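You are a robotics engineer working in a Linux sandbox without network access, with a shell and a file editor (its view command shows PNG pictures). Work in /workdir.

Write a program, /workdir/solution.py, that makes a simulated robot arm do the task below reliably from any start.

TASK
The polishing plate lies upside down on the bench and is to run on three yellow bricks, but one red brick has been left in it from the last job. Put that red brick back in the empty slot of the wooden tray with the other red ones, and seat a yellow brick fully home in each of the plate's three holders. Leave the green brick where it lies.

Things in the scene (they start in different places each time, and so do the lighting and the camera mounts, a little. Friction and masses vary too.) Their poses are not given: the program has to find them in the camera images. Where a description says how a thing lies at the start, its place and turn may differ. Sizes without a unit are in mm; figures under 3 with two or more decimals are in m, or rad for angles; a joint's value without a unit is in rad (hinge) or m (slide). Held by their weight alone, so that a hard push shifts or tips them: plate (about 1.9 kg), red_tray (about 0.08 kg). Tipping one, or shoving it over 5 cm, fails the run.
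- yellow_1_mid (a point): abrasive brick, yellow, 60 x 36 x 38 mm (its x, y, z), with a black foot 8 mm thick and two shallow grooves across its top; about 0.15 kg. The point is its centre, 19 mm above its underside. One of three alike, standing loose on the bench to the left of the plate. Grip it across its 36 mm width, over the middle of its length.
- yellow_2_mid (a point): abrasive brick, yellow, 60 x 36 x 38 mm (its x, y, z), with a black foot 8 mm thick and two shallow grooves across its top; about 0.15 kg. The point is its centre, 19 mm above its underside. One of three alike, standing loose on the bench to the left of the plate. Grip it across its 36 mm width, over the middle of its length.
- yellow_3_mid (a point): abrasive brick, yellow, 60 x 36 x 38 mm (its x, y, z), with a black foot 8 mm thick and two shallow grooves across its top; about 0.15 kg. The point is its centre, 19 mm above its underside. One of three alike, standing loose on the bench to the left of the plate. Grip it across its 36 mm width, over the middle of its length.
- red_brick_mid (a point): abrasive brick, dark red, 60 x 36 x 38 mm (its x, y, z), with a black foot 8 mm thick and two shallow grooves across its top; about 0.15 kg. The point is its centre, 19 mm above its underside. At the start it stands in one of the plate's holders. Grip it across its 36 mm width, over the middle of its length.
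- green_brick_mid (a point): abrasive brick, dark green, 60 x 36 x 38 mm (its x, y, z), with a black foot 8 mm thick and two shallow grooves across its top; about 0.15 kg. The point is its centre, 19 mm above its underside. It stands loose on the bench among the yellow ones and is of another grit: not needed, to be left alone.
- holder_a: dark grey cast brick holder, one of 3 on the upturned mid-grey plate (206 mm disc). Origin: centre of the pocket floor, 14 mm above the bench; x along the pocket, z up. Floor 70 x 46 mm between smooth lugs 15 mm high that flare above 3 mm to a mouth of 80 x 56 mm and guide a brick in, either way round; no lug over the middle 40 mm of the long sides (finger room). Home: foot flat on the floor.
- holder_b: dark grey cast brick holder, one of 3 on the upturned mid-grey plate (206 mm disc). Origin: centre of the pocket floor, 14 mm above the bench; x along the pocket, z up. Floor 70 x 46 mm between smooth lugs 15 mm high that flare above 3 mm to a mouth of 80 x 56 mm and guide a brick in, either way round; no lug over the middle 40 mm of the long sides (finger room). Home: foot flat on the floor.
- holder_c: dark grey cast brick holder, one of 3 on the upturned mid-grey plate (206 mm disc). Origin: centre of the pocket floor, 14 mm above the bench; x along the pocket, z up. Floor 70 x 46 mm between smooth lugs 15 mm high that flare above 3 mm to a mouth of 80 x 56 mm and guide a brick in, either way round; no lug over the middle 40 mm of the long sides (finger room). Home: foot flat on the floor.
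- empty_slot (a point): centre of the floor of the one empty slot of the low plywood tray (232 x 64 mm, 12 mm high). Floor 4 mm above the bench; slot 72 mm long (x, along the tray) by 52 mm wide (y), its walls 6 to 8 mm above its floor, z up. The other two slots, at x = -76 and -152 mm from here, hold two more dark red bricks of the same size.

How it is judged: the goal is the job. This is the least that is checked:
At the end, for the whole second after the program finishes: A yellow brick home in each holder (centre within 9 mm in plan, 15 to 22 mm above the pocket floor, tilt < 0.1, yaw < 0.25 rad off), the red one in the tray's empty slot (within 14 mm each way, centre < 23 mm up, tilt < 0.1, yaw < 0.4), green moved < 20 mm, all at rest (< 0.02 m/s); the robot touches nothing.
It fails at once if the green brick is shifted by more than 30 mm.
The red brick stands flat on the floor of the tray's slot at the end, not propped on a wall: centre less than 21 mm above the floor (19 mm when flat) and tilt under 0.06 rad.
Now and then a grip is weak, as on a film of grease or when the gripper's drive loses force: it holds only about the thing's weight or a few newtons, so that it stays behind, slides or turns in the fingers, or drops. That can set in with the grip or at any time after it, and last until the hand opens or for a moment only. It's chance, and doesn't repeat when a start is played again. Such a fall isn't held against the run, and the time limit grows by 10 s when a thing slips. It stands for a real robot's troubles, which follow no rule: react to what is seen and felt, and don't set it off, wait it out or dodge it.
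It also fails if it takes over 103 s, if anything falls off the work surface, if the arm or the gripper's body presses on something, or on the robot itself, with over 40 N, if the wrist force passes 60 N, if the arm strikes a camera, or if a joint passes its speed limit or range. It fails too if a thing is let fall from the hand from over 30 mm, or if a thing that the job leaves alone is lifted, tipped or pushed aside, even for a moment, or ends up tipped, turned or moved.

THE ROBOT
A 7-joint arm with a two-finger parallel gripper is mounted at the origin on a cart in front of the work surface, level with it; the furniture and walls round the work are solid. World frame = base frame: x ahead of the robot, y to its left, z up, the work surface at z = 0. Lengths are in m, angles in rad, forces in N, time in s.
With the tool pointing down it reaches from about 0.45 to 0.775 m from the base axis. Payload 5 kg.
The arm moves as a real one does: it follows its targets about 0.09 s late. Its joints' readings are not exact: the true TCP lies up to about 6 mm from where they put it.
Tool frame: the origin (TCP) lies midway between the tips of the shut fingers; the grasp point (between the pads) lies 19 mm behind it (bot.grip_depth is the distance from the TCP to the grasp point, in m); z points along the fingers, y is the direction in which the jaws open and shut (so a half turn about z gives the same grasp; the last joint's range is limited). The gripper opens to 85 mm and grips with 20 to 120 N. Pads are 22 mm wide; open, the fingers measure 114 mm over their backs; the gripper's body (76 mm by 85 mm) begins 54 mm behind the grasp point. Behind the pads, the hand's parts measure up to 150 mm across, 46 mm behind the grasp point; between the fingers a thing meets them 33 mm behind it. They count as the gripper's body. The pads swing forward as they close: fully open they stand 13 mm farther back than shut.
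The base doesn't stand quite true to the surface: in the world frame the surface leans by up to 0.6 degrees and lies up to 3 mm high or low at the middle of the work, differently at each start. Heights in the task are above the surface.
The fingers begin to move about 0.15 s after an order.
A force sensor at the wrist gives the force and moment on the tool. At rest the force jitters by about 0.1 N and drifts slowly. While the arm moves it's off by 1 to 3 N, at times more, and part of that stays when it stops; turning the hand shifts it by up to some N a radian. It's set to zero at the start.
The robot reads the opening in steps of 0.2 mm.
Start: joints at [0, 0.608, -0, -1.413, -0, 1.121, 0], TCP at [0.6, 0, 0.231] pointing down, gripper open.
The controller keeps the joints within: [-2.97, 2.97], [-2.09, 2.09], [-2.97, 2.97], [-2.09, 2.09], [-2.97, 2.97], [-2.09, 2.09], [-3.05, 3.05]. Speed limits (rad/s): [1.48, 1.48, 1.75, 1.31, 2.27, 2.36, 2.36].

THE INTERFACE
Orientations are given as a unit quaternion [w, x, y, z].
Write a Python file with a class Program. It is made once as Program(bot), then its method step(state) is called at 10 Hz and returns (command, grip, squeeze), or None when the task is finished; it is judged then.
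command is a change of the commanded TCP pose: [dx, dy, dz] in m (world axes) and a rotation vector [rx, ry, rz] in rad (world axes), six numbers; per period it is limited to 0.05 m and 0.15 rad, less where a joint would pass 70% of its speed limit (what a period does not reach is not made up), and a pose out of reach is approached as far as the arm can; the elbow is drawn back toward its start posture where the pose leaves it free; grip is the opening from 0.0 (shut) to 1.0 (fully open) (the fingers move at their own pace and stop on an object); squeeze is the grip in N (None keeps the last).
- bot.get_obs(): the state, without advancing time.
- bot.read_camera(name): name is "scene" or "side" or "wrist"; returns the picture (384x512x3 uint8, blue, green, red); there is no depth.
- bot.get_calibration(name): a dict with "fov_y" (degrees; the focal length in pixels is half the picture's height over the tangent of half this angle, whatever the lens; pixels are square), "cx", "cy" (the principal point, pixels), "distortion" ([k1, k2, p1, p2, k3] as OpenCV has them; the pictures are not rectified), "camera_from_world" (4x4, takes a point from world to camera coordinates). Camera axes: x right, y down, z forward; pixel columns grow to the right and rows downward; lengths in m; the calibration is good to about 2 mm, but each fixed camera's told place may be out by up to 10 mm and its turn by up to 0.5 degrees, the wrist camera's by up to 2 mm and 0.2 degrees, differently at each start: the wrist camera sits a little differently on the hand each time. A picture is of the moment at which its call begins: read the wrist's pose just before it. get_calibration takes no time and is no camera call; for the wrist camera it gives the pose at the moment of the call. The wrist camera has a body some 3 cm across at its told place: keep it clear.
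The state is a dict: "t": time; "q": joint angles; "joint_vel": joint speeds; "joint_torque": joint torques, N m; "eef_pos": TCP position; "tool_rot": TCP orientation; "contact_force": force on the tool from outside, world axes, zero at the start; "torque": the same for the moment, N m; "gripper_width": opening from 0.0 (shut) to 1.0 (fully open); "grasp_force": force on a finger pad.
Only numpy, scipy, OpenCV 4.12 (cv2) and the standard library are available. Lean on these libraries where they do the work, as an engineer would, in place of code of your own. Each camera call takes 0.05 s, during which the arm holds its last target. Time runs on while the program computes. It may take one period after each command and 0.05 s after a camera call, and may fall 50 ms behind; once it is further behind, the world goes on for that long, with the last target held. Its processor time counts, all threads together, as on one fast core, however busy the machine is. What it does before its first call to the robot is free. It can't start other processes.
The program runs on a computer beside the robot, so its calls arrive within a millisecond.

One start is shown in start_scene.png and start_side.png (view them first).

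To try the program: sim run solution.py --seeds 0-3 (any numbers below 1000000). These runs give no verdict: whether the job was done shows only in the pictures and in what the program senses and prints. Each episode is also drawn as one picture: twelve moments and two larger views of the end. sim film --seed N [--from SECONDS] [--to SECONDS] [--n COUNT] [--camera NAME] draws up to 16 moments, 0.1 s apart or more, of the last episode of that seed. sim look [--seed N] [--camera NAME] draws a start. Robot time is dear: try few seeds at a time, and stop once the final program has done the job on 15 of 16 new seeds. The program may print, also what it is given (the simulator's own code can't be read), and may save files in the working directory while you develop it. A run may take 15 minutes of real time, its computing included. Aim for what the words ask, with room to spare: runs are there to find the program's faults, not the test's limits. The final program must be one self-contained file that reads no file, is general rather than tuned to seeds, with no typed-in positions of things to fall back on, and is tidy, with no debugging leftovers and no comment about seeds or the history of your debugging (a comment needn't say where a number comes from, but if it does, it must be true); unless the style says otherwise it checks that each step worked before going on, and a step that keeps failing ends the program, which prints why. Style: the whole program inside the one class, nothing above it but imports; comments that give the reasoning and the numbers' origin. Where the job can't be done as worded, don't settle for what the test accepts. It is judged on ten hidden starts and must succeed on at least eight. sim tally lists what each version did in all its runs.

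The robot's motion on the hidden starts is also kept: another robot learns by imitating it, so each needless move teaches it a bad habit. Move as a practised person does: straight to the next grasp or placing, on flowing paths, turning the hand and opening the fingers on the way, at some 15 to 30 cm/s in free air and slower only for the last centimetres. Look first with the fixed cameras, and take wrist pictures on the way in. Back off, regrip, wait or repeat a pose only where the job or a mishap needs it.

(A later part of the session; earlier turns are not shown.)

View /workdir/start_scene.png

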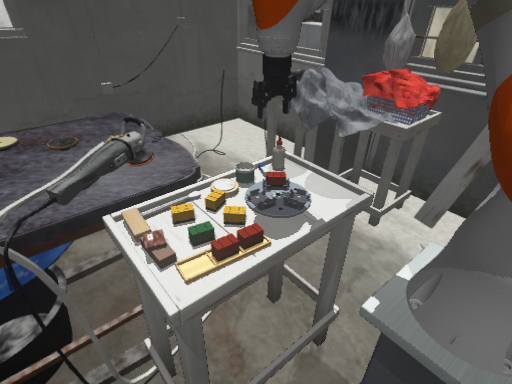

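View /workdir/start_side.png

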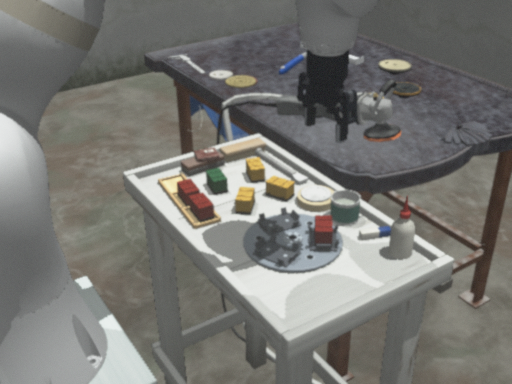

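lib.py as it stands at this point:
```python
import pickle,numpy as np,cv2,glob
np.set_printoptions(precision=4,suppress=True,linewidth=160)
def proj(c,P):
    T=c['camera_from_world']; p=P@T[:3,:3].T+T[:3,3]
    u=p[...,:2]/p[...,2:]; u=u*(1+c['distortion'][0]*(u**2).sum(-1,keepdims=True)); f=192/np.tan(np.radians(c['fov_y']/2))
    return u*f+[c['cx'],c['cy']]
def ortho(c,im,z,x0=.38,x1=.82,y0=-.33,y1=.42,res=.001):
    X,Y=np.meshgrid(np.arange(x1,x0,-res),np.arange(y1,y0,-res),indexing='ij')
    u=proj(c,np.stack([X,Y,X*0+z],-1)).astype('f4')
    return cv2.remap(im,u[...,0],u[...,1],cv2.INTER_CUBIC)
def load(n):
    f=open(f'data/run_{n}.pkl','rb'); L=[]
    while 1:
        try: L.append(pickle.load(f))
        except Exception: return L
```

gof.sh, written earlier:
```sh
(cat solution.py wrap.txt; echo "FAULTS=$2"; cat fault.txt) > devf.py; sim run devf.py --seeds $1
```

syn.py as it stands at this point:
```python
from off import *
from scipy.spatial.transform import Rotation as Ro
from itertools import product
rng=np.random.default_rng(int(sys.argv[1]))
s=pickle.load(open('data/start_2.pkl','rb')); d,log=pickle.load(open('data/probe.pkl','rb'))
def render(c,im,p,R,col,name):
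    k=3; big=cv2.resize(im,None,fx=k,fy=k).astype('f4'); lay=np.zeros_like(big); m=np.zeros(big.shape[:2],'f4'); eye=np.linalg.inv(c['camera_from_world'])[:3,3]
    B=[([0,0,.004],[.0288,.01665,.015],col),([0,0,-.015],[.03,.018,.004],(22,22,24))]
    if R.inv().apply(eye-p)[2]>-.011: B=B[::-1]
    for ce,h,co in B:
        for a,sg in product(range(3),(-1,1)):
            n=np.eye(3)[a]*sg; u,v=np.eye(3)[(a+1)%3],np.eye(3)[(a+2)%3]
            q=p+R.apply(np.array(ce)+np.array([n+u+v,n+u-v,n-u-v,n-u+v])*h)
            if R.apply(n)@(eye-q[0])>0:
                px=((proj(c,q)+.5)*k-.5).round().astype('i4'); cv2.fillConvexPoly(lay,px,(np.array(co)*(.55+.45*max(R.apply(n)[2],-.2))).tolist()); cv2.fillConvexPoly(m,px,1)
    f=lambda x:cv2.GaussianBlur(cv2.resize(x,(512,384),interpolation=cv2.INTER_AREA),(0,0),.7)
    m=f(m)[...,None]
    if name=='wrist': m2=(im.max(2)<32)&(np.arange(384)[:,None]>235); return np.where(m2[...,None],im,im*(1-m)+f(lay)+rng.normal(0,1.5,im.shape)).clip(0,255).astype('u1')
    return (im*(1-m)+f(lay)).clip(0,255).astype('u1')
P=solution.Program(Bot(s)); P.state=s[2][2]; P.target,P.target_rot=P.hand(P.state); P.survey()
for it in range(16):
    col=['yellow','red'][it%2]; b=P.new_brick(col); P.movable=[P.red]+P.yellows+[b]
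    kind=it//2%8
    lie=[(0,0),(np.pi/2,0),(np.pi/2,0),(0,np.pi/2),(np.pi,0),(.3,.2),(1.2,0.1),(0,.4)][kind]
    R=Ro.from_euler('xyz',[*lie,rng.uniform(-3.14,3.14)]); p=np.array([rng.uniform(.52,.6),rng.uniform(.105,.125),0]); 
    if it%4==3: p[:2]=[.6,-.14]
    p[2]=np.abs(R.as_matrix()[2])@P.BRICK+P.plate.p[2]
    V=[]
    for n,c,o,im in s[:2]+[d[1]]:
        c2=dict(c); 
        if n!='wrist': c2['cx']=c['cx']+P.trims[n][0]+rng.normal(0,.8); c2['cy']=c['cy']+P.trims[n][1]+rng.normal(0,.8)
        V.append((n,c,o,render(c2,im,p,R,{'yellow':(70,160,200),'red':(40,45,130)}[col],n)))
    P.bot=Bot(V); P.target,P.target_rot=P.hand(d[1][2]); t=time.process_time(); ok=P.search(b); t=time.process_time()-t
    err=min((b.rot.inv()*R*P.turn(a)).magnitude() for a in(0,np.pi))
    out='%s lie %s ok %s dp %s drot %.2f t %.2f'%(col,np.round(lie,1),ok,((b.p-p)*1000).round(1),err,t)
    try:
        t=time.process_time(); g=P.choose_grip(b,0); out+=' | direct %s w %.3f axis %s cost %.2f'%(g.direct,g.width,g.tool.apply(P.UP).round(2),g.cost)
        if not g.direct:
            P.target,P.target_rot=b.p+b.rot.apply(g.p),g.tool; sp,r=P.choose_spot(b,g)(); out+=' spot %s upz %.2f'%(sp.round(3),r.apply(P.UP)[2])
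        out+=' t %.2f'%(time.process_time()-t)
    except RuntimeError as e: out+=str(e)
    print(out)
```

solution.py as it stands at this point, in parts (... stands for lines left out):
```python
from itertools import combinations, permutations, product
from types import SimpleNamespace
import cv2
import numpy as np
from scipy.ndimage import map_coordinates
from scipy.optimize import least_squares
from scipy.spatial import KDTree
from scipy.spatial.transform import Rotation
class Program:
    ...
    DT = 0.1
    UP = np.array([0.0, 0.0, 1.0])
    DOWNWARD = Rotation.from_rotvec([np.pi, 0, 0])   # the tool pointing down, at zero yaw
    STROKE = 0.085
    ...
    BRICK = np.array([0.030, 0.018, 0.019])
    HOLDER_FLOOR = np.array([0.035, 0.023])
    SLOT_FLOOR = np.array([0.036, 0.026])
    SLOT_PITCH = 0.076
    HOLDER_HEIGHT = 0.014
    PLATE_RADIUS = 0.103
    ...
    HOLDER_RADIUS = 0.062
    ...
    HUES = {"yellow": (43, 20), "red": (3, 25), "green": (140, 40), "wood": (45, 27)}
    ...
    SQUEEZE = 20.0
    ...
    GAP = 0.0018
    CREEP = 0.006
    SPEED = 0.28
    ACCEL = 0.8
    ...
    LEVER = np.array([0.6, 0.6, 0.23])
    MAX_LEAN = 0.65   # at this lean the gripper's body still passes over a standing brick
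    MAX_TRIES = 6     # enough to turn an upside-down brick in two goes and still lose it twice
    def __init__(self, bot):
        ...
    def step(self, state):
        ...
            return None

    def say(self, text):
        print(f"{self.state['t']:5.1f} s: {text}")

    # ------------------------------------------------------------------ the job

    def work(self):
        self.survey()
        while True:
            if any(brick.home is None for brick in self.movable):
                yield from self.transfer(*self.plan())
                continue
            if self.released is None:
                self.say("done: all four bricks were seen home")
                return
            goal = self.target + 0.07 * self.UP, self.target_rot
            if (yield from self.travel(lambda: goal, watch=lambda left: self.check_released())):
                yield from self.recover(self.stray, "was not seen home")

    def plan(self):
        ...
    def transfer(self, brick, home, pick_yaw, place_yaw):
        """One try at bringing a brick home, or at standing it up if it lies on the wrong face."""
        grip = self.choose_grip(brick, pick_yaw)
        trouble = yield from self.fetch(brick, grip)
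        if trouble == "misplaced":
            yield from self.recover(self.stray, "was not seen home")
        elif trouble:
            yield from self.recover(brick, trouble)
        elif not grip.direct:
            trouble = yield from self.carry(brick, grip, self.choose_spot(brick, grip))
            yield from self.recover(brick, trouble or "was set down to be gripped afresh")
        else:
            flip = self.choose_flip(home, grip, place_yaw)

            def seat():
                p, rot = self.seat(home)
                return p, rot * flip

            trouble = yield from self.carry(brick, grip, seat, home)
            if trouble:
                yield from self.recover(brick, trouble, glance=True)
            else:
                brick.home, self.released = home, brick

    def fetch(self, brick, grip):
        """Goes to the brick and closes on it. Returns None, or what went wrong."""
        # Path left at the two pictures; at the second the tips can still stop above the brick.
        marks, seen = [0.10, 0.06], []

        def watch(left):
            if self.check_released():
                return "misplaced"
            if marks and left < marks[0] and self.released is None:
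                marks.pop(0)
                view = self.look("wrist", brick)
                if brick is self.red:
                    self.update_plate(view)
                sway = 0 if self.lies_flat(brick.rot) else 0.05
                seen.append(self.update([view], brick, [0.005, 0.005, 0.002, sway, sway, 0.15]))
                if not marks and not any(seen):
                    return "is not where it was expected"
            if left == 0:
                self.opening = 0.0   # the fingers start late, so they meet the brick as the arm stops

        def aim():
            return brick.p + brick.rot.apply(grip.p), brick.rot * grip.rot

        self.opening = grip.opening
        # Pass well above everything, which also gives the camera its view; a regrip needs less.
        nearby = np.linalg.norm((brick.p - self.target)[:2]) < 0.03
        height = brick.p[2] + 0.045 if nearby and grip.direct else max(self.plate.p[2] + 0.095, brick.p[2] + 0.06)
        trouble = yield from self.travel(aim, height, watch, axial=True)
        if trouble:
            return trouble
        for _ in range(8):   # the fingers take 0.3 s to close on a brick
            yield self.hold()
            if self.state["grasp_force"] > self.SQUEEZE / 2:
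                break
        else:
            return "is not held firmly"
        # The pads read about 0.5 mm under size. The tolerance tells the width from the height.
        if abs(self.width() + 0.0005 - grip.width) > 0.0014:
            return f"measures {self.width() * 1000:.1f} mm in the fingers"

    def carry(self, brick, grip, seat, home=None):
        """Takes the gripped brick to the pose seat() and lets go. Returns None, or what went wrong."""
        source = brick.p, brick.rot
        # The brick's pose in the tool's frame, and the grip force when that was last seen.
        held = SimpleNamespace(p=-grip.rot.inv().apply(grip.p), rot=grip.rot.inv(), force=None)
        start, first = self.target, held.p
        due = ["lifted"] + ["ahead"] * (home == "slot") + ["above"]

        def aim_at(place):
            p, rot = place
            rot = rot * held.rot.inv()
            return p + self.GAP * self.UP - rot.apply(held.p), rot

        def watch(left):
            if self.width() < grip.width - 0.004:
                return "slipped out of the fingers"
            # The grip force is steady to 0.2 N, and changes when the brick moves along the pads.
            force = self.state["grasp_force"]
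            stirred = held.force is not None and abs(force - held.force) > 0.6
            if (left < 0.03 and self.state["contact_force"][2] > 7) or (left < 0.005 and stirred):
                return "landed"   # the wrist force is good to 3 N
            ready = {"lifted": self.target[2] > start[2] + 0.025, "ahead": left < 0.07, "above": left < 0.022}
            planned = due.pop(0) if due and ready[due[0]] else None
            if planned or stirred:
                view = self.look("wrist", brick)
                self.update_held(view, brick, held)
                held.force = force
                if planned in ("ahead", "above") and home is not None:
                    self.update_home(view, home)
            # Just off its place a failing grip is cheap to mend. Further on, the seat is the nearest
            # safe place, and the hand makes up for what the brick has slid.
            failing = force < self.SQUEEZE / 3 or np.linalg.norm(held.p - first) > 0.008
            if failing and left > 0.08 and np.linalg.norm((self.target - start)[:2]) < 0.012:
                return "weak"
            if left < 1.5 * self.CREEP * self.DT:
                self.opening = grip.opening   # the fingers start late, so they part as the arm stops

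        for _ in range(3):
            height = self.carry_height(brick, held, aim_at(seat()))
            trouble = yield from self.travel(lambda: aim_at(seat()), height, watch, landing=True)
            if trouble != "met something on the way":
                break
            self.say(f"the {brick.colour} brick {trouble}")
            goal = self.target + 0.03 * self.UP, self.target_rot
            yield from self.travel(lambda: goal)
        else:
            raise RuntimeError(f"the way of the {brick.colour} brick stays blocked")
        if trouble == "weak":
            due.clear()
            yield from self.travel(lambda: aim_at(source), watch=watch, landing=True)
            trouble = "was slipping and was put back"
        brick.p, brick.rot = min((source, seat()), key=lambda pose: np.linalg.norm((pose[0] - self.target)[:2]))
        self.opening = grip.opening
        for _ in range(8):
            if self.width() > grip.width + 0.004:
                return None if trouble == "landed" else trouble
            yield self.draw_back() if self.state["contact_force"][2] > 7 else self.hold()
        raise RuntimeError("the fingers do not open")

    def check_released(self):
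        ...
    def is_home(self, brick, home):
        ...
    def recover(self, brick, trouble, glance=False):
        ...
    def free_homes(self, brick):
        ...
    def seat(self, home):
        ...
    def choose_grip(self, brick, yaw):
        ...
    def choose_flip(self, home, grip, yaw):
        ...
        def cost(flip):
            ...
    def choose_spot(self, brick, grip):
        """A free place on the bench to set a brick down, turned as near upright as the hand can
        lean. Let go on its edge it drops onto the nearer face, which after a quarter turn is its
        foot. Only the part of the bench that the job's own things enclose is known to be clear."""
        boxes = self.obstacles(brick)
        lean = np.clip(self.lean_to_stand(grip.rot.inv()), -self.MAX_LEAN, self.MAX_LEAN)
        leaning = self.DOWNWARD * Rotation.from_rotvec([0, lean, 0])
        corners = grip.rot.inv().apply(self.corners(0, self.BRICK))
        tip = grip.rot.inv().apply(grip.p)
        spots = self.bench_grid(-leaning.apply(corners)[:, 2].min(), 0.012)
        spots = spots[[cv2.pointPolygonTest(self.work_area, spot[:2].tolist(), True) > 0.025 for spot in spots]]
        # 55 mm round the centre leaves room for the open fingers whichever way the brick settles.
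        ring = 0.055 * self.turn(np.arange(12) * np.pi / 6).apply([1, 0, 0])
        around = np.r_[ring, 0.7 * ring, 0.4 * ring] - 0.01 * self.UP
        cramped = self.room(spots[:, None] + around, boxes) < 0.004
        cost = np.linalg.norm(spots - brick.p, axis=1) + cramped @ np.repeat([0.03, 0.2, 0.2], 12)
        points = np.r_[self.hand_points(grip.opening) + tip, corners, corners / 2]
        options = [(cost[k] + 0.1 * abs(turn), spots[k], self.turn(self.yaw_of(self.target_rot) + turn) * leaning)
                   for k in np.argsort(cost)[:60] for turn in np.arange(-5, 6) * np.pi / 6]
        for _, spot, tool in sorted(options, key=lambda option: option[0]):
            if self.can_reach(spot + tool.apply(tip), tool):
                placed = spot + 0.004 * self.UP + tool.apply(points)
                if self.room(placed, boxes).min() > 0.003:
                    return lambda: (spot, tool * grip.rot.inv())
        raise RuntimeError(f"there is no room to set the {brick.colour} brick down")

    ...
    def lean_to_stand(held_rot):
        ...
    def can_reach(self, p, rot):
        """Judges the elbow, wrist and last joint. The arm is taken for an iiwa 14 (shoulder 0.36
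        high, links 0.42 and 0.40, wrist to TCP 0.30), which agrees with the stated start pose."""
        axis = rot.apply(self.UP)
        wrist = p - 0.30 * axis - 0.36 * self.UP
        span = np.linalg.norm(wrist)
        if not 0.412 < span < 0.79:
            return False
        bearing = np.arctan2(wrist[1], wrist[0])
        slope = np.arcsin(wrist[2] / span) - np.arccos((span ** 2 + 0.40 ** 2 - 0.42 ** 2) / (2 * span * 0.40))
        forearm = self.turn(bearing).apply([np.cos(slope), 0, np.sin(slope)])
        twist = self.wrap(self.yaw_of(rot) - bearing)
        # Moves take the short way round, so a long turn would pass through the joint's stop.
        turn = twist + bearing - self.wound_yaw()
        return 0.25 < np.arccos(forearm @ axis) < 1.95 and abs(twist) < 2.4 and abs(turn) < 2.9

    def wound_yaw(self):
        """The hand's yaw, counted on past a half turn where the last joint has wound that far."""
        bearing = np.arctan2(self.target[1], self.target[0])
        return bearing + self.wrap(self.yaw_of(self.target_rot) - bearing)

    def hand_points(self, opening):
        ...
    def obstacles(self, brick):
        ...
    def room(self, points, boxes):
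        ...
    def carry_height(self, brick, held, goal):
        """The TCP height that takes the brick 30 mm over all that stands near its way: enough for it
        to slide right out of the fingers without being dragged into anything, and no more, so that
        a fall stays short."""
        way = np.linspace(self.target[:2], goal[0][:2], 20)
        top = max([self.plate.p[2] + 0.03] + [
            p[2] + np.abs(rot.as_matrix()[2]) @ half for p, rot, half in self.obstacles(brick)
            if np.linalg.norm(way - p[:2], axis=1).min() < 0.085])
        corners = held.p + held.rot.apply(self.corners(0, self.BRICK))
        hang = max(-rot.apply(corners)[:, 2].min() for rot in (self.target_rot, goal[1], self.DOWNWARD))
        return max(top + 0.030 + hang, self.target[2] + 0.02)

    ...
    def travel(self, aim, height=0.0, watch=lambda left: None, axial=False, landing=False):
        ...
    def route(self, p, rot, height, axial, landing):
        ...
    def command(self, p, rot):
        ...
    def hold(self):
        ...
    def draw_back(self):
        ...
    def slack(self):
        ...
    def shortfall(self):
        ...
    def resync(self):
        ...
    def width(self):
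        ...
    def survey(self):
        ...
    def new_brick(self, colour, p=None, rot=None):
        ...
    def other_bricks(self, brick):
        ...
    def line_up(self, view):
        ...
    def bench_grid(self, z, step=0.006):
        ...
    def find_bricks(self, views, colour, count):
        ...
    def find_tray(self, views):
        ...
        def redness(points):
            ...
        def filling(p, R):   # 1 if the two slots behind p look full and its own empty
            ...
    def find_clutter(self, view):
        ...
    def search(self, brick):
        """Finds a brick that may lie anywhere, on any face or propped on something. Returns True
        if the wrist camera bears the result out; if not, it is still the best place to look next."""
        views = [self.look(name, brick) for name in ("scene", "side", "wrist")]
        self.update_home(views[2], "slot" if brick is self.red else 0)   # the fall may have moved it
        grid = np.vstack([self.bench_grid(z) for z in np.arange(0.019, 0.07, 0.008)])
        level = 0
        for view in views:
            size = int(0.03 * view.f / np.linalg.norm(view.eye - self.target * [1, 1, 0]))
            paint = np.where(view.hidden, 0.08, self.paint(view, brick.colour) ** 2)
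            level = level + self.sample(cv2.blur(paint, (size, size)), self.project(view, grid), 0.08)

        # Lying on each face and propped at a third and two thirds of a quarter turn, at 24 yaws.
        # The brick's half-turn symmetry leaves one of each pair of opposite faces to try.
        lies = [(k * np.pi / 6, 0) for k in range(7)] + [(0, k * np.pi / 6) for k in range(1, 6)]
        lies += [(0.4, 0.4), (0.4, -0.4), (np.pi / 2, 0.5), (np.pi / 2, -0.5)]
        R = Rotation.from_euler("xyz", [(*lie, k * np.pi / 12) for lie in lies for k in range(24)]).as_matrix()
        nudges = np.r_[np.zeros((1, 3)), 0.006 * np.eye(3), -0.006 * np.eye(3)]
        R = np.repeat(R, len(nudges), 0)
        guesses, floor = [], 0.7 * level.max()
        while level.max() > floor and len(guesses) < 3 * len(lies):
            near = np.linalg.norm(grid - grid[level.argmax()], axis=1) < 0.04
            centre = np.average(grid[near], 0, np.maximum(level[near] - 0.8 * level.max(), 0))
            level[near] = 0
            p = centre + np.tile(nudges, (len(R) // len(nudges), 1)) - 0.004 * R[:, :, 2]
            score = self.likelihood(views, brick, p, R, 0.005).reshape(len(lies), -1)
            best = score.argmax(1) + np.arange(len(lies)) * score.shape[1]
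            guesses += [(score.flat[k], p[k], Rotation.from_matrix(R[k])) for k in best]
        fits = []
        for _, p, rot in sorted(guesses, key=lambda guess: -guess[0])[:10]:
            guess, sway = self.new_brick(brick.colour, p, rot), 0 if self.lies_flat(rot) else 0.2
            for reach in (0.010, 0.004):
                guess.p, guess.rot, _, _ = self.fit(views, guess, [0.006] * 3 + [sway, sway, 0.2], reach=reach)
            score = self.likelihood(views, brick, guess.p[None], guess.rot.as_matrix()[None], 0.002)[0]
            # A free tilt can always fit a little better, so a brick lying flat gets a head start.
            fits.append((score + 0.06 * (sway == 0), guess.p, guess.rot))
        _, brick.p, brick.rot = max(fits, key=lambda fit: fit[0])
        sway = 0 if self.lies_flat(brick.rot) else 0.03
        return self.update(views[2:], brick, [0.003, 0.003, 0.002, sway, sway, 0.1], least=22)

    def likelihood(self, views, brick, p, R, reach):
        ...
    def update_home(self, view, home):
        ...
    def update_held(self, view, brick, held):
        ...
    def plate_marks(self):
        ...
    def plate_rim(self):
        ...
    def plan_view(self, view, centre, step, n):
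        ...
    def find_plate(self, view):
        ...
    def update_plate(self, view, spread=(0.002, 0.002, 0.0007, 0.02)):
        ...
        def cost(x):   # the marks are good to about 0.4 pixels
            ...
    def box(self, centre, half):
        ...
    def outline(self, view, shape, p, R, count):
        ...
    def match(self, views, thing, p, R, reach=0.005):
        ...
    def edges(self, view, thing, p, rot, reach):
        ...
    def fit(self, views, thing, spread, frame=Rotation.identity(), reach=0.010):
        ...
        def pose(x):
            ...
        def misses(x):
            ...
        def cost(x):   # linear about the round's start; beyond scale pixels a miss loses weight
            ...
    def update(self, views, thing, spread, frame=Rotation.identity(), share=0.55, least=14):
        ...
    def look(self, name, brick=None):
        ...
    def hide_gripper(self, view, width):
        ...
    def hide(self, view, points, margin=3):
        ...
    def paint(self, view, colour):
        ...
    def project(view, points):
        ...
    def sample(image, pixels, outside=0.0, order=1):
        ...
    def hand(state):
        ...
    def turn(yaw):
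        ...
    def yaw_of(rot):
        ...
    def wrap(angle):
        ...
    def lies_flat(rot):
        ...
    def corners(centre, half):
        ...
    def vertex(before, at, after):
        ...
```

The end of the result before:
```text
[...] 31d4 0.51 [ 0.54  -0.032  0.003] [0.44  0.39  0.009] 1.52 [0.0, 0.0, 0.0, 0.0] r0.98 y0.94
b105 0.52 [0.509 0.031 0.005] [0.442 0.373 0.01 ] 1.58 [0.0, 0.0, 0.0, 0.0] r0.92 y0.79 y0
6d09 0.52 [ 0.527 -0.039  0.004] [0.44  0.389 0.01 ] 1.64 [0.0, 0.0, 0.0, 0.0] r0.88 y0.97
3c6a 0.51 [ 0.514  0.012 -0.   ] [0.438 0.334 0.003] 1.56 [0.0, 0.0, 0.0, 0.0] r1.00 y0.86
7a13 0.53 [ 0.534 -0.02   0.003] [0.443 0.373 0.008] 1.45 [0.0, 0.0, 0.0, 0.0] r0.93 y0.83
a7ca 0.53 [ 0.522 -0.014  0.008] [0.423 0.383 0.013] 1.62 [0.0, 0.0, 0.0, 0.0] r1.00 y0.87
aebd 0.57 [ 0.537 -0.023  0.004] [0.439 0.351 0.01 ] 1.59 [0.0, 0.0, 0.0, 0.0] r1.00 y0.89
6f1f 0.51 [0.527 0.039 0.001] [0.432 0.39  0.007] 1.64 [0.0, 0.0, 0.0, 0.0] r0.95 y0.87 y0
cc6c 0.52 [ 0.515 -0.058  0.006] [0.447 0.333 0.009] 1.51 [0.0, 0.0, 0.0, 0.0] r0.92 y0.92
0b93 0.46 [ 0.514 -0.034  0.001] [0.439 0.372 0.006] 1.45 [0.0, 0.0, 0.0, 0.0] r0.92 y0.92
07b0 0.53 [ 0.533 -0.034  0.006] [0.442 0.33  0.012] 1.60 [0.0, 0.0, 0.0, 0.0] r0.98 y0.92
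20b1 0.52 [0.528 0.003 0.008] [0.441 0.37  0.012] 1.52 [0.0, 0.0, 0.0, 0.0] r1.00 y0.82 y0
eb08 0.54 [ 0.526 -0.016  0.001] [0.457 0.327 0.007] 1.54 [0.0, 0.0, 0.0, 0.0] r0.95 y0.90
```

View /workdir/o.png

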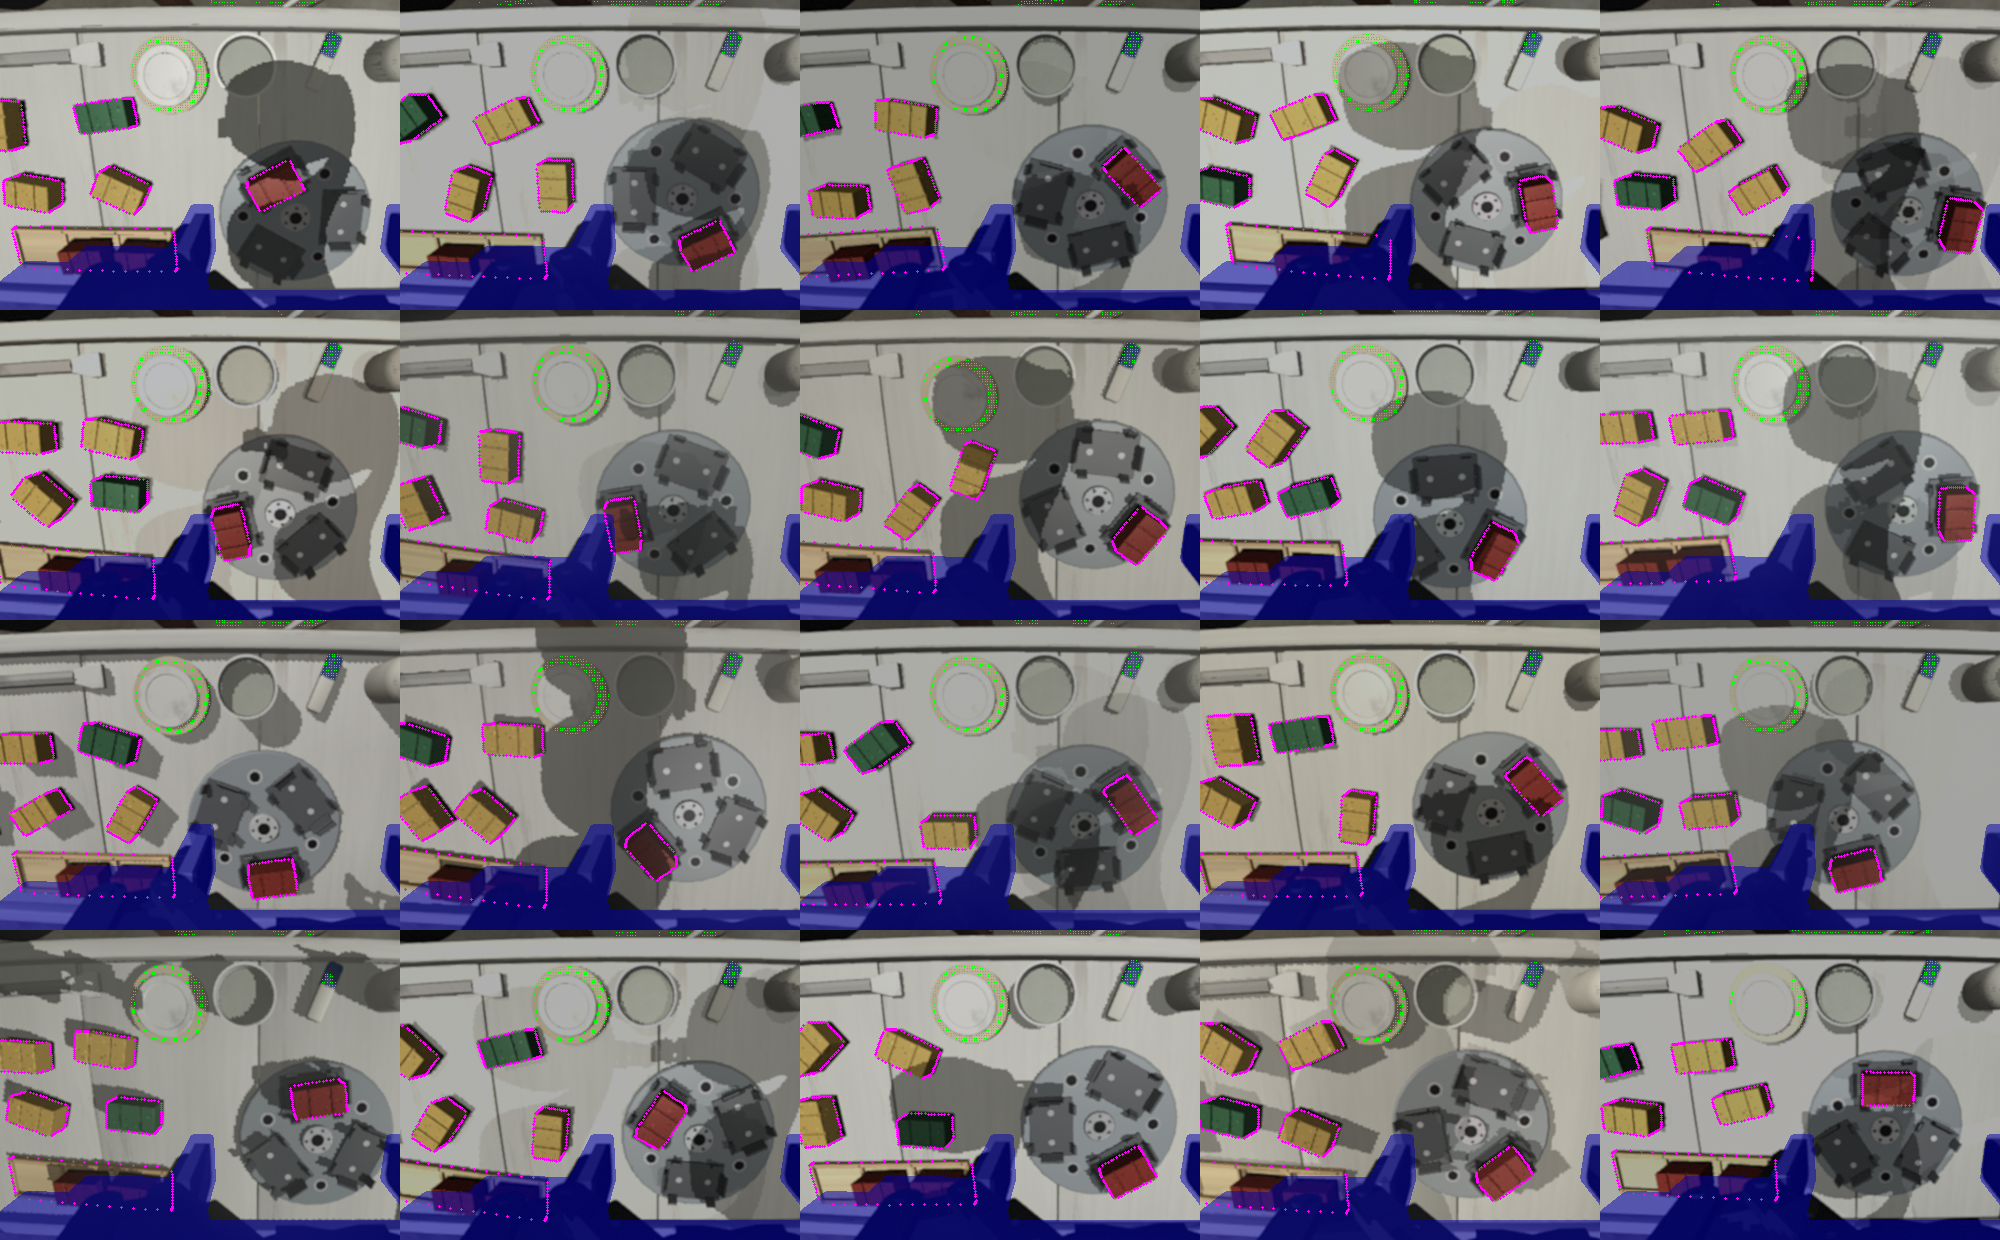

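```bash
cd /workdir; python3 - <<'E'
s=open('solution.py').read()
def rep(a,b):
    global s
    assert s.count(a)==1,a
    s=s.replace(a,b)
a=s.index('        for _ in range(8):   # the fingers take'); b=s.index("    def carry(")
s=s[:a]+'''        for _ in range(6):   # the fingers take 0.3 s to close on a brick
            yield self.hold()
            # The pads read about 0.5 mm under size. The tolerance tells the width from the height.
            fits = abs(self.width() + 0.0005 - grip.width) < 0.0014
            if fits and self.state["grasp_force"] > self.SQUEEZE / 2:
                return None
        yield from self.let_go(grip)
        return "is not held firmly" if fits else "does not fit the fingers as expected"

'''+s[b:]
rep('''        elif trouble:
            yield from self.recover(brick, trouble)
''','''        elif trouble:
            yield from self.recover(brick, trouble, glance=trouble == "is not held firmly")
''')
rep('''        self.opening = grip.opening
        for _ in range(8):
            if self.width() > grip.width + 0.004:
                return None if trouble == "landed" else trouble
''','''        yield from self.let_go(grip)
        return None if trouble == "landed" else trouble

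    def let_go(self, grip):
        """Opens the fingers, and waits only until they are clear of the brick."""
        self.opening = grip.opening
        for _ in range(10):
            if self.width() > grip.width + 0.004:
                return
''')
rep('''        raise RuntimeError("the fingers do not open")
''','''        if self.width() < grip.width + 0.001:
            raise RuntimeError("the fingers do not open")
''')
rep("self.target[2] + 0.02)","self.target[2] + 0.03)")
rep('''        self.update_home(views[2], "slot" if brick is self.red else 0)   # the fall may have moved it
''','''        # The fall may have moved other things too.
        self.update_home(views[2], "slot" if brick is self.red else 0)
        self.update(views[2:], self.green, [0.005, 0.005, 0.001, 0, 0, 0.15], least=22)
''')
rep('''    def work(self):
''','''    def work(self):
        """A brick is checked on the way to the next one; the last, as the hand lifts clear."""
''')
open('solution.py','w').write(s)
E
awk 'length>120{print FILENAME": "FNR}' solution.py; sh gof.sh 22-23 "{'drop':('red','yellow')}" | grep -v slid
```

```text
seed 22: ran (16.92 s, 0.68 s of it while the program computed)
  peaks (forces smoothed over 0.04 s; joint_speed as a share of its limit): {'wrist_N': 5.48, 'joint_speed': 0.59}
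  printed:
    /workdir/data/run_53ae.pkl
      2.1 s:   FAULT 0.22433767670169655
      4.5 s: the red brick slipped out of the fingers
      5.4 s:   search True p [0.487 0.291 0.02 ] up [1.   0.07 0.  ]
      5.4 s:   grip [0, 0, 0.008] open 0.080 direct False cost 2.81 axis [-0.6  -0.04 -0.8 ] brick [0.487 0.291 0.02 ] up [1.   0.07 0.  ]
      8.0 s:   update failed: red[0.005, 0.005, 0.002, 0, 0, 0.15]
      9.1 s:   update failed: red[0.006, 0.0015, 0.006, 0, 0.05, 0]
     13.3 s: the red brick was set down to be gripped afresh
     15.6 s: stopped, because the arm cannot follow its path
seed 23: ran (66.84 s, 3.04 s of it while the program computed)
  peaks (forces smoothed over 0.04 s; joint_speed as a share of its limit): {'wrist_N': 13.45, 'joint_speed': 0.65}
  printed:
    /workdir/data/run_3277.pkl
      2.3 s:   FAULT 0.12083394884572647
      4.2 s: the red brick slipped out of the fingers
      5.0 s:   update failed: green[0.005, 0.005, 0.001, 0, 0, 0.15]
      5.0 s:   search True p [0.478 0.14  0.027] up [0. 0. 1.]
      5.0 s:   grip [0, 0, -0.002] open 0.056 direct True cost 0.50 axis [ 0.  0. -1.] brick [0.478 0.14  0.027] up [0. 0. 1.]
      9.6 s:   home? slot True off [-0.6  0.4  0.5] yaw -0.01 tilt 0.01
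     11.5 s:   FAULT 0.12234470989768911
     13.2 s: the yellow brick slipped out of the fingers
     14.0 s:   update failed: green[0.005, 0.005, 0.001, 0, 0, 0.15]
     14.0 s:   search True p [0.607 0.092 0.031] up [0.1  0.15 0.98]
     14.0 s:   grip [-0.011, 0, 0.008] open 0.056 direct True cost 0.85 axis [-0.14 -0.29 -0.95] brick [0.607 0.092 0.031] up [0.1  0.15 0.98]
     18.8 s:   home? 2 True off [-0.1  0.4  1.1] yaw 0.01 tilt 0.00
     20.7 s:   FAULT 0.09268881331241434
     22.6 s: the yellow brick slipped out of the fingers
     23.1 s:   home? 0 True off [-3.3 -3.8  0.1] yaw -0.01 tilt 0.00
     25.5 s:   FAULT 0.1736807494105966
     27.6 s: the yellow brick slipped out of the fingers
     27.8 s:   update failed: yellow[0.005, 0.005, 0.001, 0, 0, 0.2]
     28.6 s:   update failed: green[0.005, 0.005, 0.001, 0, 0, 0.15]
     28.6 s:   search True p [ 0.473 -0.038  0.047] up [-0.95 -0.3   0.02]
     28.6 s:   home? 1 False off [-4. -8.  6.] yaw -0.39 tilt 1.56
     28.6 s:   grip [-0.011, 0, -0.002] open 0.070 direct False cost 6.02 axis [ 0.08 -0.24 -0.97] brick [ 0.473 -0.038  0.047] up [-0.95 -0.3   0.02]
     34.5 s: the yellow brick was set down to be gripped afresh
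     36.7 s:   search True p [0.493 0.166 0.026] up [-0.95 -0.29  0.08]
     36.7 s:   grip [0, 0, -0.002] open 0.080 direct False cost 4.82 axis [-0.01  0.02 -1.  ] brick [0.493 0.166 0.026] up [-0.95 -0.29  0.08]
     41.5 s: the yellow brick was set down to be gripped afresh
     43.8 s:   search True p [0.497 0.168 0.026] up [-0.95 -0.31  0.08]
     43.8 s:   grip [0, 0, 0.008] open 0.070 direct False cost 4.72 axis [-0.01  0.02 -1.  ] brick [0.497 0.168 0.026] up [-0.95 -0.31  0.08]
     48.7 s: the yellow brick was set down to be gripped afresh
     50.9 s:   search True p [0.497 0.168 0.026] up [-0.94 -0.33  0.08]
     50.9 s:   grip [0, 0, -0.002] open 0.080 direct False cost 4.84 axis [-0.01  0.03 -1.  ] brick [0.497 0.168 0.026] up [-0.94 -0.33  0.08]
     55.8 s: the yellow brick was set down to be gripped afresh
     58.0 s:   search True p [0.498 0.167 0.026] up [-0.93 -0.36  0.09]
     58.0 s:   grip [0, 0, -0.002] open 0.080 direct False cost 4.80 axis [-0.01  0.03 -1.  ] brick [0.498 0.167 0.026] up [-0.93 -0.36  0.09]
     62.9 s: the yellow brick was set down to be gripped afresh
     65.1 s:   search True p [0.499 0.167 0.026] up [-0.92 -0.38  0.09]
     65.1 s: stopped, because 6 tries did not bring the yellow brick home
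seed 22 drawn, picture: /workdir/pics/film_37_22.png
seed 23 drawn, picture: /workdir/pics/film_37_23.png
2 run
```

```bash
cd /workdir; python3 - <<'E'
from lib import *
from scipy.spatial.transform import Rotation as R
for e in load('53ae'):
    if e[0]=='step' and 8.5<e[1]['t']<15.0 and int(e[1]['t']*10)%2==0: s=e[1]; print('%.1f'%s['t'],s['q'].round(2),s['eef_pos'].round(3),e[3].round(3),R.from_quat(s['tool_rot'],scalar_first=True).apply([0,0,1]).round(2),e[2][0].round(3))
E
```

```text
8.6 [ 0.41  1.27  0.04 -0.92  0.19  1.57  0.32] [0.481 0.292 0.014] [0.481 0.292 0.014] [-0.6  -0.03 -0.8 ] [0. 0. 0. 0. 0. 0.]
8.8 [ 0.41  1.27  0.05 -0.92  0.18  1.57  0.32] [0.481 0.292 0.014] [0.481 0.292 0.019] [-0.6  -0.03 -0.8 ] [0.    0.    0.005 0.    0.    0.   ]
9.0 [ 0.4   1.26  0.05 -0.92  0.18  1.57  0.33] [0.481 0.292 0.022] [0.481 0.292 0.053] [-0.6  -0.03 -0.8 ] [ 0.    -0.     0.021  0.    -0.001  0.   ]
9.3 [ 0.4   1.19  0.06 -0.95  0.17  1.6   0.34] [0.481 0.292 0.059] [0.483 0.291 0.086] [-0.6  -0.03 -0.8 ] [ 0.001 -0.001  0.012  0.007 -0.021  0.008]
9.5 [ 0.4   1.12  0.06 -1.    0.16  1.59  0.33] [0.483 0.29  0.087] [0.486 0.288 0.092] [-0.57 -0.03 -0.82] [ 0.002 -0.002  0.     0.013 -0.04   0.014]
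9.7 [ 0.4   1.06  0.06 -1.08  0.14  1.5   0.29] [0.487 0.287 0.091] [0.49  0.284 0.092] [-0.51 -0.02 -0.86] [ 0.002 -0.002  0.     0.014 -0.044  0.016]
9.9 [ 0.4   1.    0.07 -1.17  0.12  1.39  0.26] [0.491 0.283 0.092] [0.495 0.28  0.092] [-0.43 -0.01 -0.9 ] [ 0.002 -0.002  0.     0.014 -0.044  0.016]
10.1 [ 0.4   0.94  0.07 -1.26  0.1   1.27  0.22] [0.495 0.279 0.092] [0.499 0.276 0.092] [-0.35 -0.   -0.94] [ 0.002 -0.002  0.     0.014 -0.044  0.016]
10.3 [ 0.39  0.89  0.07 -1.35  0.09  1.15  0.18] [0.5   0.275 0.092] [0.504 0.272 0.092] [-0.27  0.02 -0.96] [ 0.002 -0.002  0.     0.014 -0.044  0.016]
10.5 [ 0.39  0.83  0.07 -1.44  0.07  1.02  0.15] [0.504 0.271 0.092] [0.508 0.268 0.092] [-0.18  0.04 -0.98] [ 0.002 -0.002  0.     0.014 -0.044  0.016]
10.7 [ 0.39  0.78  0.07 -1.52  0.06  0.9   0.11] [0.509 0.268 0.092] [0.513 0.264 0.092] [-0.1   0.06 -0.99] [ 0.002 -0.002  0.     0.014 -0.044  0.016]
10.9 [ 0.38  0.74  0.08 -1.61  0.05  0.77  0.07] [0.513 0.264 0.092] [0.517 0.26  0.092] [-0.01  0.09 -1.  ] [ 0.002 -0.002  0.     0.014 -0.044  0.016]
11.1 [ 0.36  0.7   0.08 -1.69  0.04  0.64  0.03] [0.518 0.26  0.092] [0.522 0.256 0.092] [ 0.07  0.12 -0.99] [ 0.002 -0.002  0.     0.014 -0.044  0.016]
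11.3 [ 0.35  0.67  0.09 -1.76  0.04  0.5  -0.01] [0.522 0.256 0.092] [0.526 0.252 0.092] [ 0.15  0.15 -0.98] [ 0.002 -0.002  0.     0.014 -0.044  0.016]
11.5 [ 0.32  0.65  0.11 -1.84  0.03  0.36 -0.06] [0.527 0.252 0.092] [0.53  0.249 0.092] [ 0.23  0.18 -0.95] [ 0.002 -0.002  0.     0.014 -0.044  0.016]
11.7 [ 0.28  0.64  0.14 -1.91  0.02  0.22 -0.11] [0.531 0.248 0.091] [0.535 0.245 0.092] [ 0.31  0.22 -0.93] [ 0.002 -0.002  0.     0.014 -0.044  0.016]
11.9 [ 0.23  0.64  0.19 -1.97  0.01  0.08 -0.16] [0.535 0.244 0.091] [0.539 0.241 0.092] [ 0.38  0.26 -0.89] [ 0.002 -0.002  0.     0.014 -0.044  0.016]
12.1 [ 0.17  0.65  0.23 -2.03 -0.02 -0.07 -0.2 ] [0.54  0.24  0.091] [0.543 0.238 0.084] [ 0.45  0.29 -0.85] [ 0.001 -0.001 -0.006  0.009 -0.027  0.01 ]
12.3 [ 0.13  0.69  0.26 -2.06 -0.06 -0.19 -0.23] [0.543 0.238 0.08 ] [0.544 0.237 0.051] [ 0.49  0.32 -0.81] [ 0.    -0.    -0.019  0.002 -0.008  0.003]
12.6 [ 0.13  0.8   0.24 -2.05 -0.08 -0.32 -0.25] [0.544 0.237 0.037] [0.544 0.237 0.026] [ 0.51  0.33 -0.8 ] [ 0.     0.    -0.005  0.     0.    -0.   ]
12.8 [ 0.14  0.83  0.23 -2.05 -0.09 -0.34 -0.25] [0.544 0.237 0.026] [0.544 0.237 0.022] [ 0.51  0.33 -0.8 ] [ 0.     0.    -0.002  0.     0.     0.   ]
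13.0 [ 0.14  0.84  0.23 -2.04 -0.09 -0.35 -0.25] [0.544 0.237 0.021] [0.544 0.237 0.02 ] [ 0.51  0.33 -0.8 ] [ 0.     0.    -0.001  0.     0.     0.   ]
13.2 [ 0.14  0.85  0.23 -2.04 -0.09 -0.36 -0.24] [0.544 0.237 0.02 ] [0.544 0.237 0.019] [ 0.51  0.33 -0.8 ] [ 0.     0.    -0.001  0.     0.     0.   ]
13.4 [ 0.14  0.84  0.23 -2.05 -0.09 -0.36 -0.24] [0.544 0.237 0.02 ] [0.536 0.231 0.033] [ 0.51  0.33 -0.8 ] [-0.006 -0.004  0.01  -0.     0.    -0.   ]
13.6 [ 0.13  0.79  0.24 -2.08 -0.1  -0.34 -0.24] [0.535 0.23  0.037] [0.518 0.22  0.064] [ 0.5   0.33 -0.8 ] [-0.008 -0.005  0.015 -0.01   0.016 -0.   ]
13.8 [ 0.1   0.72  0.26 -2.09 -0.1  -0.25 -0.22] [0.532 0.224 0.061] [0.518 0.22  0.064] [ 0.49  0.32 -0.81] [-0.007 -0.002  0.002  0.    -0.001 -0.   ]
14.0 [ 0.1   0.71  0.26 -2.09 -0.1  -0.23 -0.22] [0.53  0.224 0.063] [0.518 0.22  0.064] [ 0.48  0.32 -0.82] [-0.006 -0.002  0.001  0.001 -0.003 -0.001]
14.2 [ 0.1   0.71  0.26 -2.09 -0.1  -0.24 -0.22] [0.53  0.224 0.063] [0.518 0.22  0.064] [ 0.48  0.32 -0.82] [-0.005 -0.002  0.001  0.001 -0.003 -0.001]
14.4 [ 0.1   0.71  0.26 -2.09 -0.1  -0.24 -0.22] [0.53  0.224 0.063] [0.518 0.22  0.064] [ 0.48  0.32 -0.82] [-0.005 -0.002  0.001  0.001 -0.003 -0.001]
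14.6 [ 0.1   0.71  0.26 -2.09 -0.1  -0.24 -0.22] [0.53  0.224 0.063] [0.518 0.22  0.064] [ 0.48  0.32 -0.82] [-0.005 -0.002  0.001  0.001 -0.003 -0.001]
14.8 [ 0.1   0.71  0.26 -2.09 -0.1  -0.24 -0.22] [0.53  0.224 0.063] [0.518 0.22  0.064] [ 0.48  0.32 -0.82] [-0.005 -0.002  0.001  0.001 -0.003 -0.001]
```

```bash
cd /workdir; python3 - <<'E'
s=open('solution.py').read()
def rep(a,b):
    global s
    assert s.count(a)==1,a
    s=s.replace(a,b)
a=s.index('        axis = rot.apply(self.UP)\n        wrist'); b=s.index("    def wound_yaw")
s=s[:a]+'''        axis = rot.apply(self.UP)
        # The elbow's limits must hold over the last 12 cm of the way in, which is also the way out.
        wrists = p - np.outer([0.30, 0.36, 0.42], axis) - 0.36 * self.UP
        spans = np.linalg.norm(wrists, axis=1)
        if spans.min() < 0.412 or spans.max() > 0.79:
            return False
        (x, y, z), span = wrists[0], spans[0]
        bearing = np.arctan2(y, x)
        forearm = np.arcsin(z / span) - np.arccos((span ** 2 + 0.40 ** 2 - 0.42 ** 2) / (2 * span * 0.40))
        out, sideways, up = self.turn(-bearing).apply(axis)
        bend = forearm + np.arctan2(-up, out)   # keep it on this side of the straight, singular wrist
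        twist = self.wrap(self.yaw_of(rot) - bearing)
        # Leaning sideways uses up some of the last joint. And moves take the short way round, so a
        # turn of nearly half a circle might be made through that joint's stop.
        return (0.1 < bend < 1.9 and abs(twist) < 2.4 - 1.3 * abs(sideways)
                and abs(twist + bearing - self.wound_yaw()) < 2.9)

'''+s[b:]
rep('''        options = [(cost[k] + 0.1 * abs(turn), spots[k], self.turn(self.yaw_of(self.target_rot) + turn) * leaning)
                   for k in np.argsort(cost)[:60] for turn in np.arange(-5, 6) * np.pi / 6]
''','''        options = []
        for turn in np.arange(-5, 6) * np.pi / 6:
            tool = self.turn(self.yaw_of(self.target_rot) + turn) * leaning
            # A brick left more than 0.5 from upright may fall on its side. Its top must then not
            # face the base, for the arm cannot lean in from there.
            top = (tool * grip.rot.inv()).apply(self.UP)
            awkward = (top[2] < np.cos(0.5)) & (spots[:, :2] @ top[:2] < 0)
            options += [(cost[k] + 0.1 * abs(turn) + awkward[k], spots[k], tool) for k in np.argsort(cost)[:60]]
''')
open('solution.py','w').write(s)
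E
OMP_NUM_THREADS=1 python3 all.py | grep -c "0.0, 0.0, 0.0, 0.0"; sed -i 's/rng.uniform(.52,.6)/rng.uniform(.5,.6)/' syn.py; OMP_NUM_THREADS=1 python3 syn.py 1 | cut -c1-190
python3 - <<'E'
import solution,numpy as np
P=solution.Program(None); P.target=np.array([.6,0,.2]); P.target_rot=P.DOWNWARD
print([(r,bool(P.can_reach(np.array([r,0,.025]),P.DOWNWARD))) for r in (.41,.42,.43,.6,.75,.77,.78)])
E
sh gof.sh 22-24 "{'drop':('red','yellow')}" | grep -v "slid\|green"
```

```text
23
yellow lie [0 0] ok True dp [-0.3 -0.   0.9] drot 0.00 t 0.58 | direct True w 0.036 axis [ 0.  0. -1.] cost 0.01 t 0.00
red lie [0 0] ok True dp [0.1 0.1 1.2] drot 0.00 t 0.51 | direct True w 0.036 axis [ 0.  0. -1.] cost 0.12 t 0.00
yellow lie [1.6 0. ] ok True dp [0.5 0.4 0. ] drot 0.01 t 0.54 | direct False w 0.060 axis [-0.18 -0.58 -0.8 ] cost 4.28 spot [0.576 0.126 0.023] upz 0.96 t 0.04
red lie [1.6 0. ] ok True dp [0.7 0.3 0.3] drot 0.00 t 0.49 | direct False w 0.060 axis [-0.31 -0.07 -0.95] cost 4.06 spot [0.576 0.102 0.026] upz 0.83 t 0.04
yellow lie [1.6 0. ] ok True dp [-1.1  1.  -1.3] drot 0.01 t 0.49 | direct False w 0.060 axis [ 0.29 -0.14 -0.95] cost 4.48 spot [0.576 0.114 0.026] upz 0.83 t 0.06
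red lie [1.6 0. ] ok True dp [ 0.7 -2.1  4.1] drot 0.00 t 0.46 | direct False w 0.060 axis [ 0.19 -0.57 -0.8 ] cost 8.25 spot [0.588 0.114 0.018] upz 0.00 t 0.08
yellow lie [0.  1.6] ok True dp [ 1.1 -0.5  1.2] drot 0.00 t 0.50 | direct False w 0.036 axis [-0.6  -0.03 -0.8 ] cost 2.66 spot [0.576 0.114 0.026] upz 0.96 t 0.04
red lie [0.  1.6] ok True dp [0.9 1.5 2. ] drot 0.00 t 0.59 | direct False w 0.036 axis [-0.3  -0.12 -0.95] cost 3.57 spot [0.576 0.102 0.032] upz 0.83 t 0.04
yellow lie [3.1 0. ] ok True dp [ 0.7 -0.6 -1.7] drot 0.00 t 0.66 | direct False w 0.060 axis [ 0.4  -0.45 -0.8 ] cost 7.95 spot [0.576 0.126 0.022] upz -0.27 t 0.04
red lie [3.1 0. ] ok True dp [ 0.4  0.4 -3.5] drot 0.00 t 0.61 | direct False w 0.036 axis [-0.26 -0.55 -0.8 ] cost 7.98 spot [0.54  0.102 0.034] upz -0.27 t 0.04
yellow lie [0.3 0.2] ok True dp [0.5 0.8 1.7] drot 0.07 t 0.47 | direct True w 0.036 axis [-0.17  0.29 -0.94] cost 0.22 t 0.00
red lie [0.3 0.2] ok True dp [0.1 0.4 1.7] drot 0.02 t 0.48 | direct True w 0.036 axis [-0.19  0.23 -0.96] cost 0.27 t 0.00
yellow lie [1.2 0.1] ok True dp [-0.1 -0.8  0.9] drot 0.01 t 0.49 | direct False w 0.060 axis [ 0.14  0.3  -0.94] cost 2.92 spot [0.54  0.114 0.022] upz 0.97 t 0.04
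red lie [1.2 0.1] ok True dp [-0.8  0.3  0.1] drot 0.01 t 0.46 | direct False w 0.060 axis [ 0.02  0.1  -0.99] cost 4.22 spot [0.576 0.102 0.025] upz 0.85 t 0.04
yellow lie [0.  0.4] ok True dp [-0.4 -0.7  0.8] drot 0.04 t 0.51 | direct True w 0.036 axis [ 0.12  0.3  -0.95] cost 0.65 t 0.01
red lie [0.  0.4] ok True dp [-0.2 -0.   0.9] drot 0.04 t 0.49 | direct True w 0.036 axis [ 0.26  0.19 -0.95] cost 0.21 t 0.00
[(0.41, False), (0.42, True), (0.43, True), (0.6, True), (0.75, True), (0.77, True), (0.78, True)]
seed 22: stopped at 17.87 s: the force at the wrist passed 60 N (17.87 s, 0.64 s of it while the program computed)
  peaks (forces smoothed over 0.04 s; joint_speed as a share of its limit): {'wrist_N': 62.83, 'joint_speed': 0.61}
  printed:
    /workdir/data/run_8cfd.pkl
      2.1 s:   FAULT 0.14956276185041886
      4.0 s: the red brick slipped out of the fingers
      4.9 s:   search True p [0.491 0.229 0.021] up [0. 0. 1.]
      4.9 s:   grip [0, 0, 0.008] open 0.046 direct True cost 0.40 axis [ 0.  0. -1.] brick [0.491 0.229 0.021] up [0. 0. 1.]
      9.4 s:   home? slot True off [-0.6 -0.1  0.3] yaw -0.00 tilt 0.02
     11.3 s:   FAULT 0.37236082282576954
     14.0 s: the yellow brick slipped out of the fingers
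     14.5 s:   home? 2 True off [ 1.1  0.6 -0.1] yaw 0.01 tilt 0.00
     16.6 s:   FAULT 0.06142036326125285
seed 23: ran (26.93 s, 3.08 s of it while the program computed)
  peaks (forces smoothed over 0.04 s; joint_speed as a share of its limit): {'wrist_N': 9.37, 'joint_speed': 0.52}
  printed:
    /workdir/data/run_7d69.pkl
      2.4 s:   FAULT 0.3156946754986617
      5.3 s: the red brick slipped out of the fingers
      5.5 s:   update failed: red[0.005, 0.005, 0.001, 0, 0, 0.2]
      6.3 s:   search True p [0.451 0.369 0.03 ] up [0. 0. 1.]
      6.3 s:   home? slot False off [ 2.7 -6.7 -1.1] yaw 1.13 tilt 0.00
      6.3 s:   grip [0, 0, -0.002] open 0.056 direct True cost 0.50 axis [ 0.  0. -1.] brick [0.451 0.369 0.03 ] up [0. 0. 1.]
      9.5 s: the red brick does not fit the fingers as expected
     10.5 s:   search True p [0.454 0.38  0.03 ] up [0. 0. 1.]
     10.5 s:   home? slot False off [12.5 -7.7 -1. ] yaw 1.25 tilt 0.00
     10.5 s:   grip [0, 0, -0.002] open 0.056 direct True cost 0.50 axis [ 0.  0. -1.] brick [0.454 0.38  0.03 ] up [0. 0. 1.]
     11.5 s:   update failed: red[0.005, 0.005, 0.002, 0, 0, 0.15]
     12.8 s: the red brick does not fit the fingers as expected
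     13.8 s:   search True p [0.442 0.383 0.046] up [0.3  0.96 0.  ]
     13.8 s:   home? slot False off [14.8  4.  15.1] yaw -0.27 tilt 1.57
     13.8 s:   grip [0, 0, 0.008] open 0.056 direct False cost 3.54 axis [-0.09 -0.31 -0.95] brick [0.442 0.383 0.046] up [0.3  0.96 0.  ]
     15.7 s:   update failed: red[0.005, 0.005, 0.002, 0, 0, 0.15]
     16.0 s:   update failed: red[0.005, 0.005, 0.002, 0, 0, 0.15]
     16.1 s: the red brick is not where it was expected
     17.6 s:   search True p [0.441 0.384 0.048] up [0.41 0.91 0.  ]
     17.6 s:   home? slot False off [16.6  3.6 17.1] yaw -0.41 tilt 1.57
     17.6 s:   grip [0, 0, 0.008] open 0.056 direct False cost 3.54 axis [-0.13 -0.29 -0.95] brick [0.441 0.384 0.048] up [0.41 0.91 0.  ]
     19.1 s:   update failed: red[0.005, 0.005, 0.002, 0, 0, 0.15]
     20.4 s: the red brick does not fit the fingers as expected
     21.9 s:   update failed: red[0.003, 0.003, 0.002, 0, 0, 0.1]
     21.9 s:   search False p [0.437 0.384 0.046] up [0.42 0.91 0.  ]
     23.5 s:   update failed: red[0.003, 0.003, 0.002, 0, 0, 0.1]
     23.5 s:   search False p [0.43  0.392 0.051] up [0. 0. 1.]
     25.1 s:   update failed: red[0.003, 0.003, 0.002, 0, 0, 0.1]
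     25.1 s:   search False p [0.428 0.393 0.052] up [0. 0. 1.]
     25.1 s: stopped, because the red brick cannot be found
seed 24: stopped at 10.84 s: the force at the wrist passed 60 N (10.84 s, 0.82 s of it while the program computed)
  peaks (forces smoothed over 0.04 s; joint_speed as a share of its limit): {'wrist_N': 65.22, 'joint_speed': 0.44}
  printed:
    /workdir/data/run_5525.pkl
      2.9 s:   FAULT 0.311312655855361
      5.4 s: the red brick slipped out of the fingers
      5.9 s:   update failed: red[0.005, 0.005, 0.001, 0, 0, 0.2]
      6.9 s:   search True p [0.451 0.327 0.025] up [-0.12 -0.01  0.99]
      6.9 s:   home? slot True off [ 2.   3.9 -2.5] yaw 0.07 tilt 0.12
      8.9 s:   FAULT 0.22836305255455322
seed 22 drawn, picture: /workdir/pics/film_40_22.png
seed 23 drawn, picture: /workdir/pics/film_40_23.png
seed 24 drawn, picture: /workdir/pics/film_40_24.png
3 run
```

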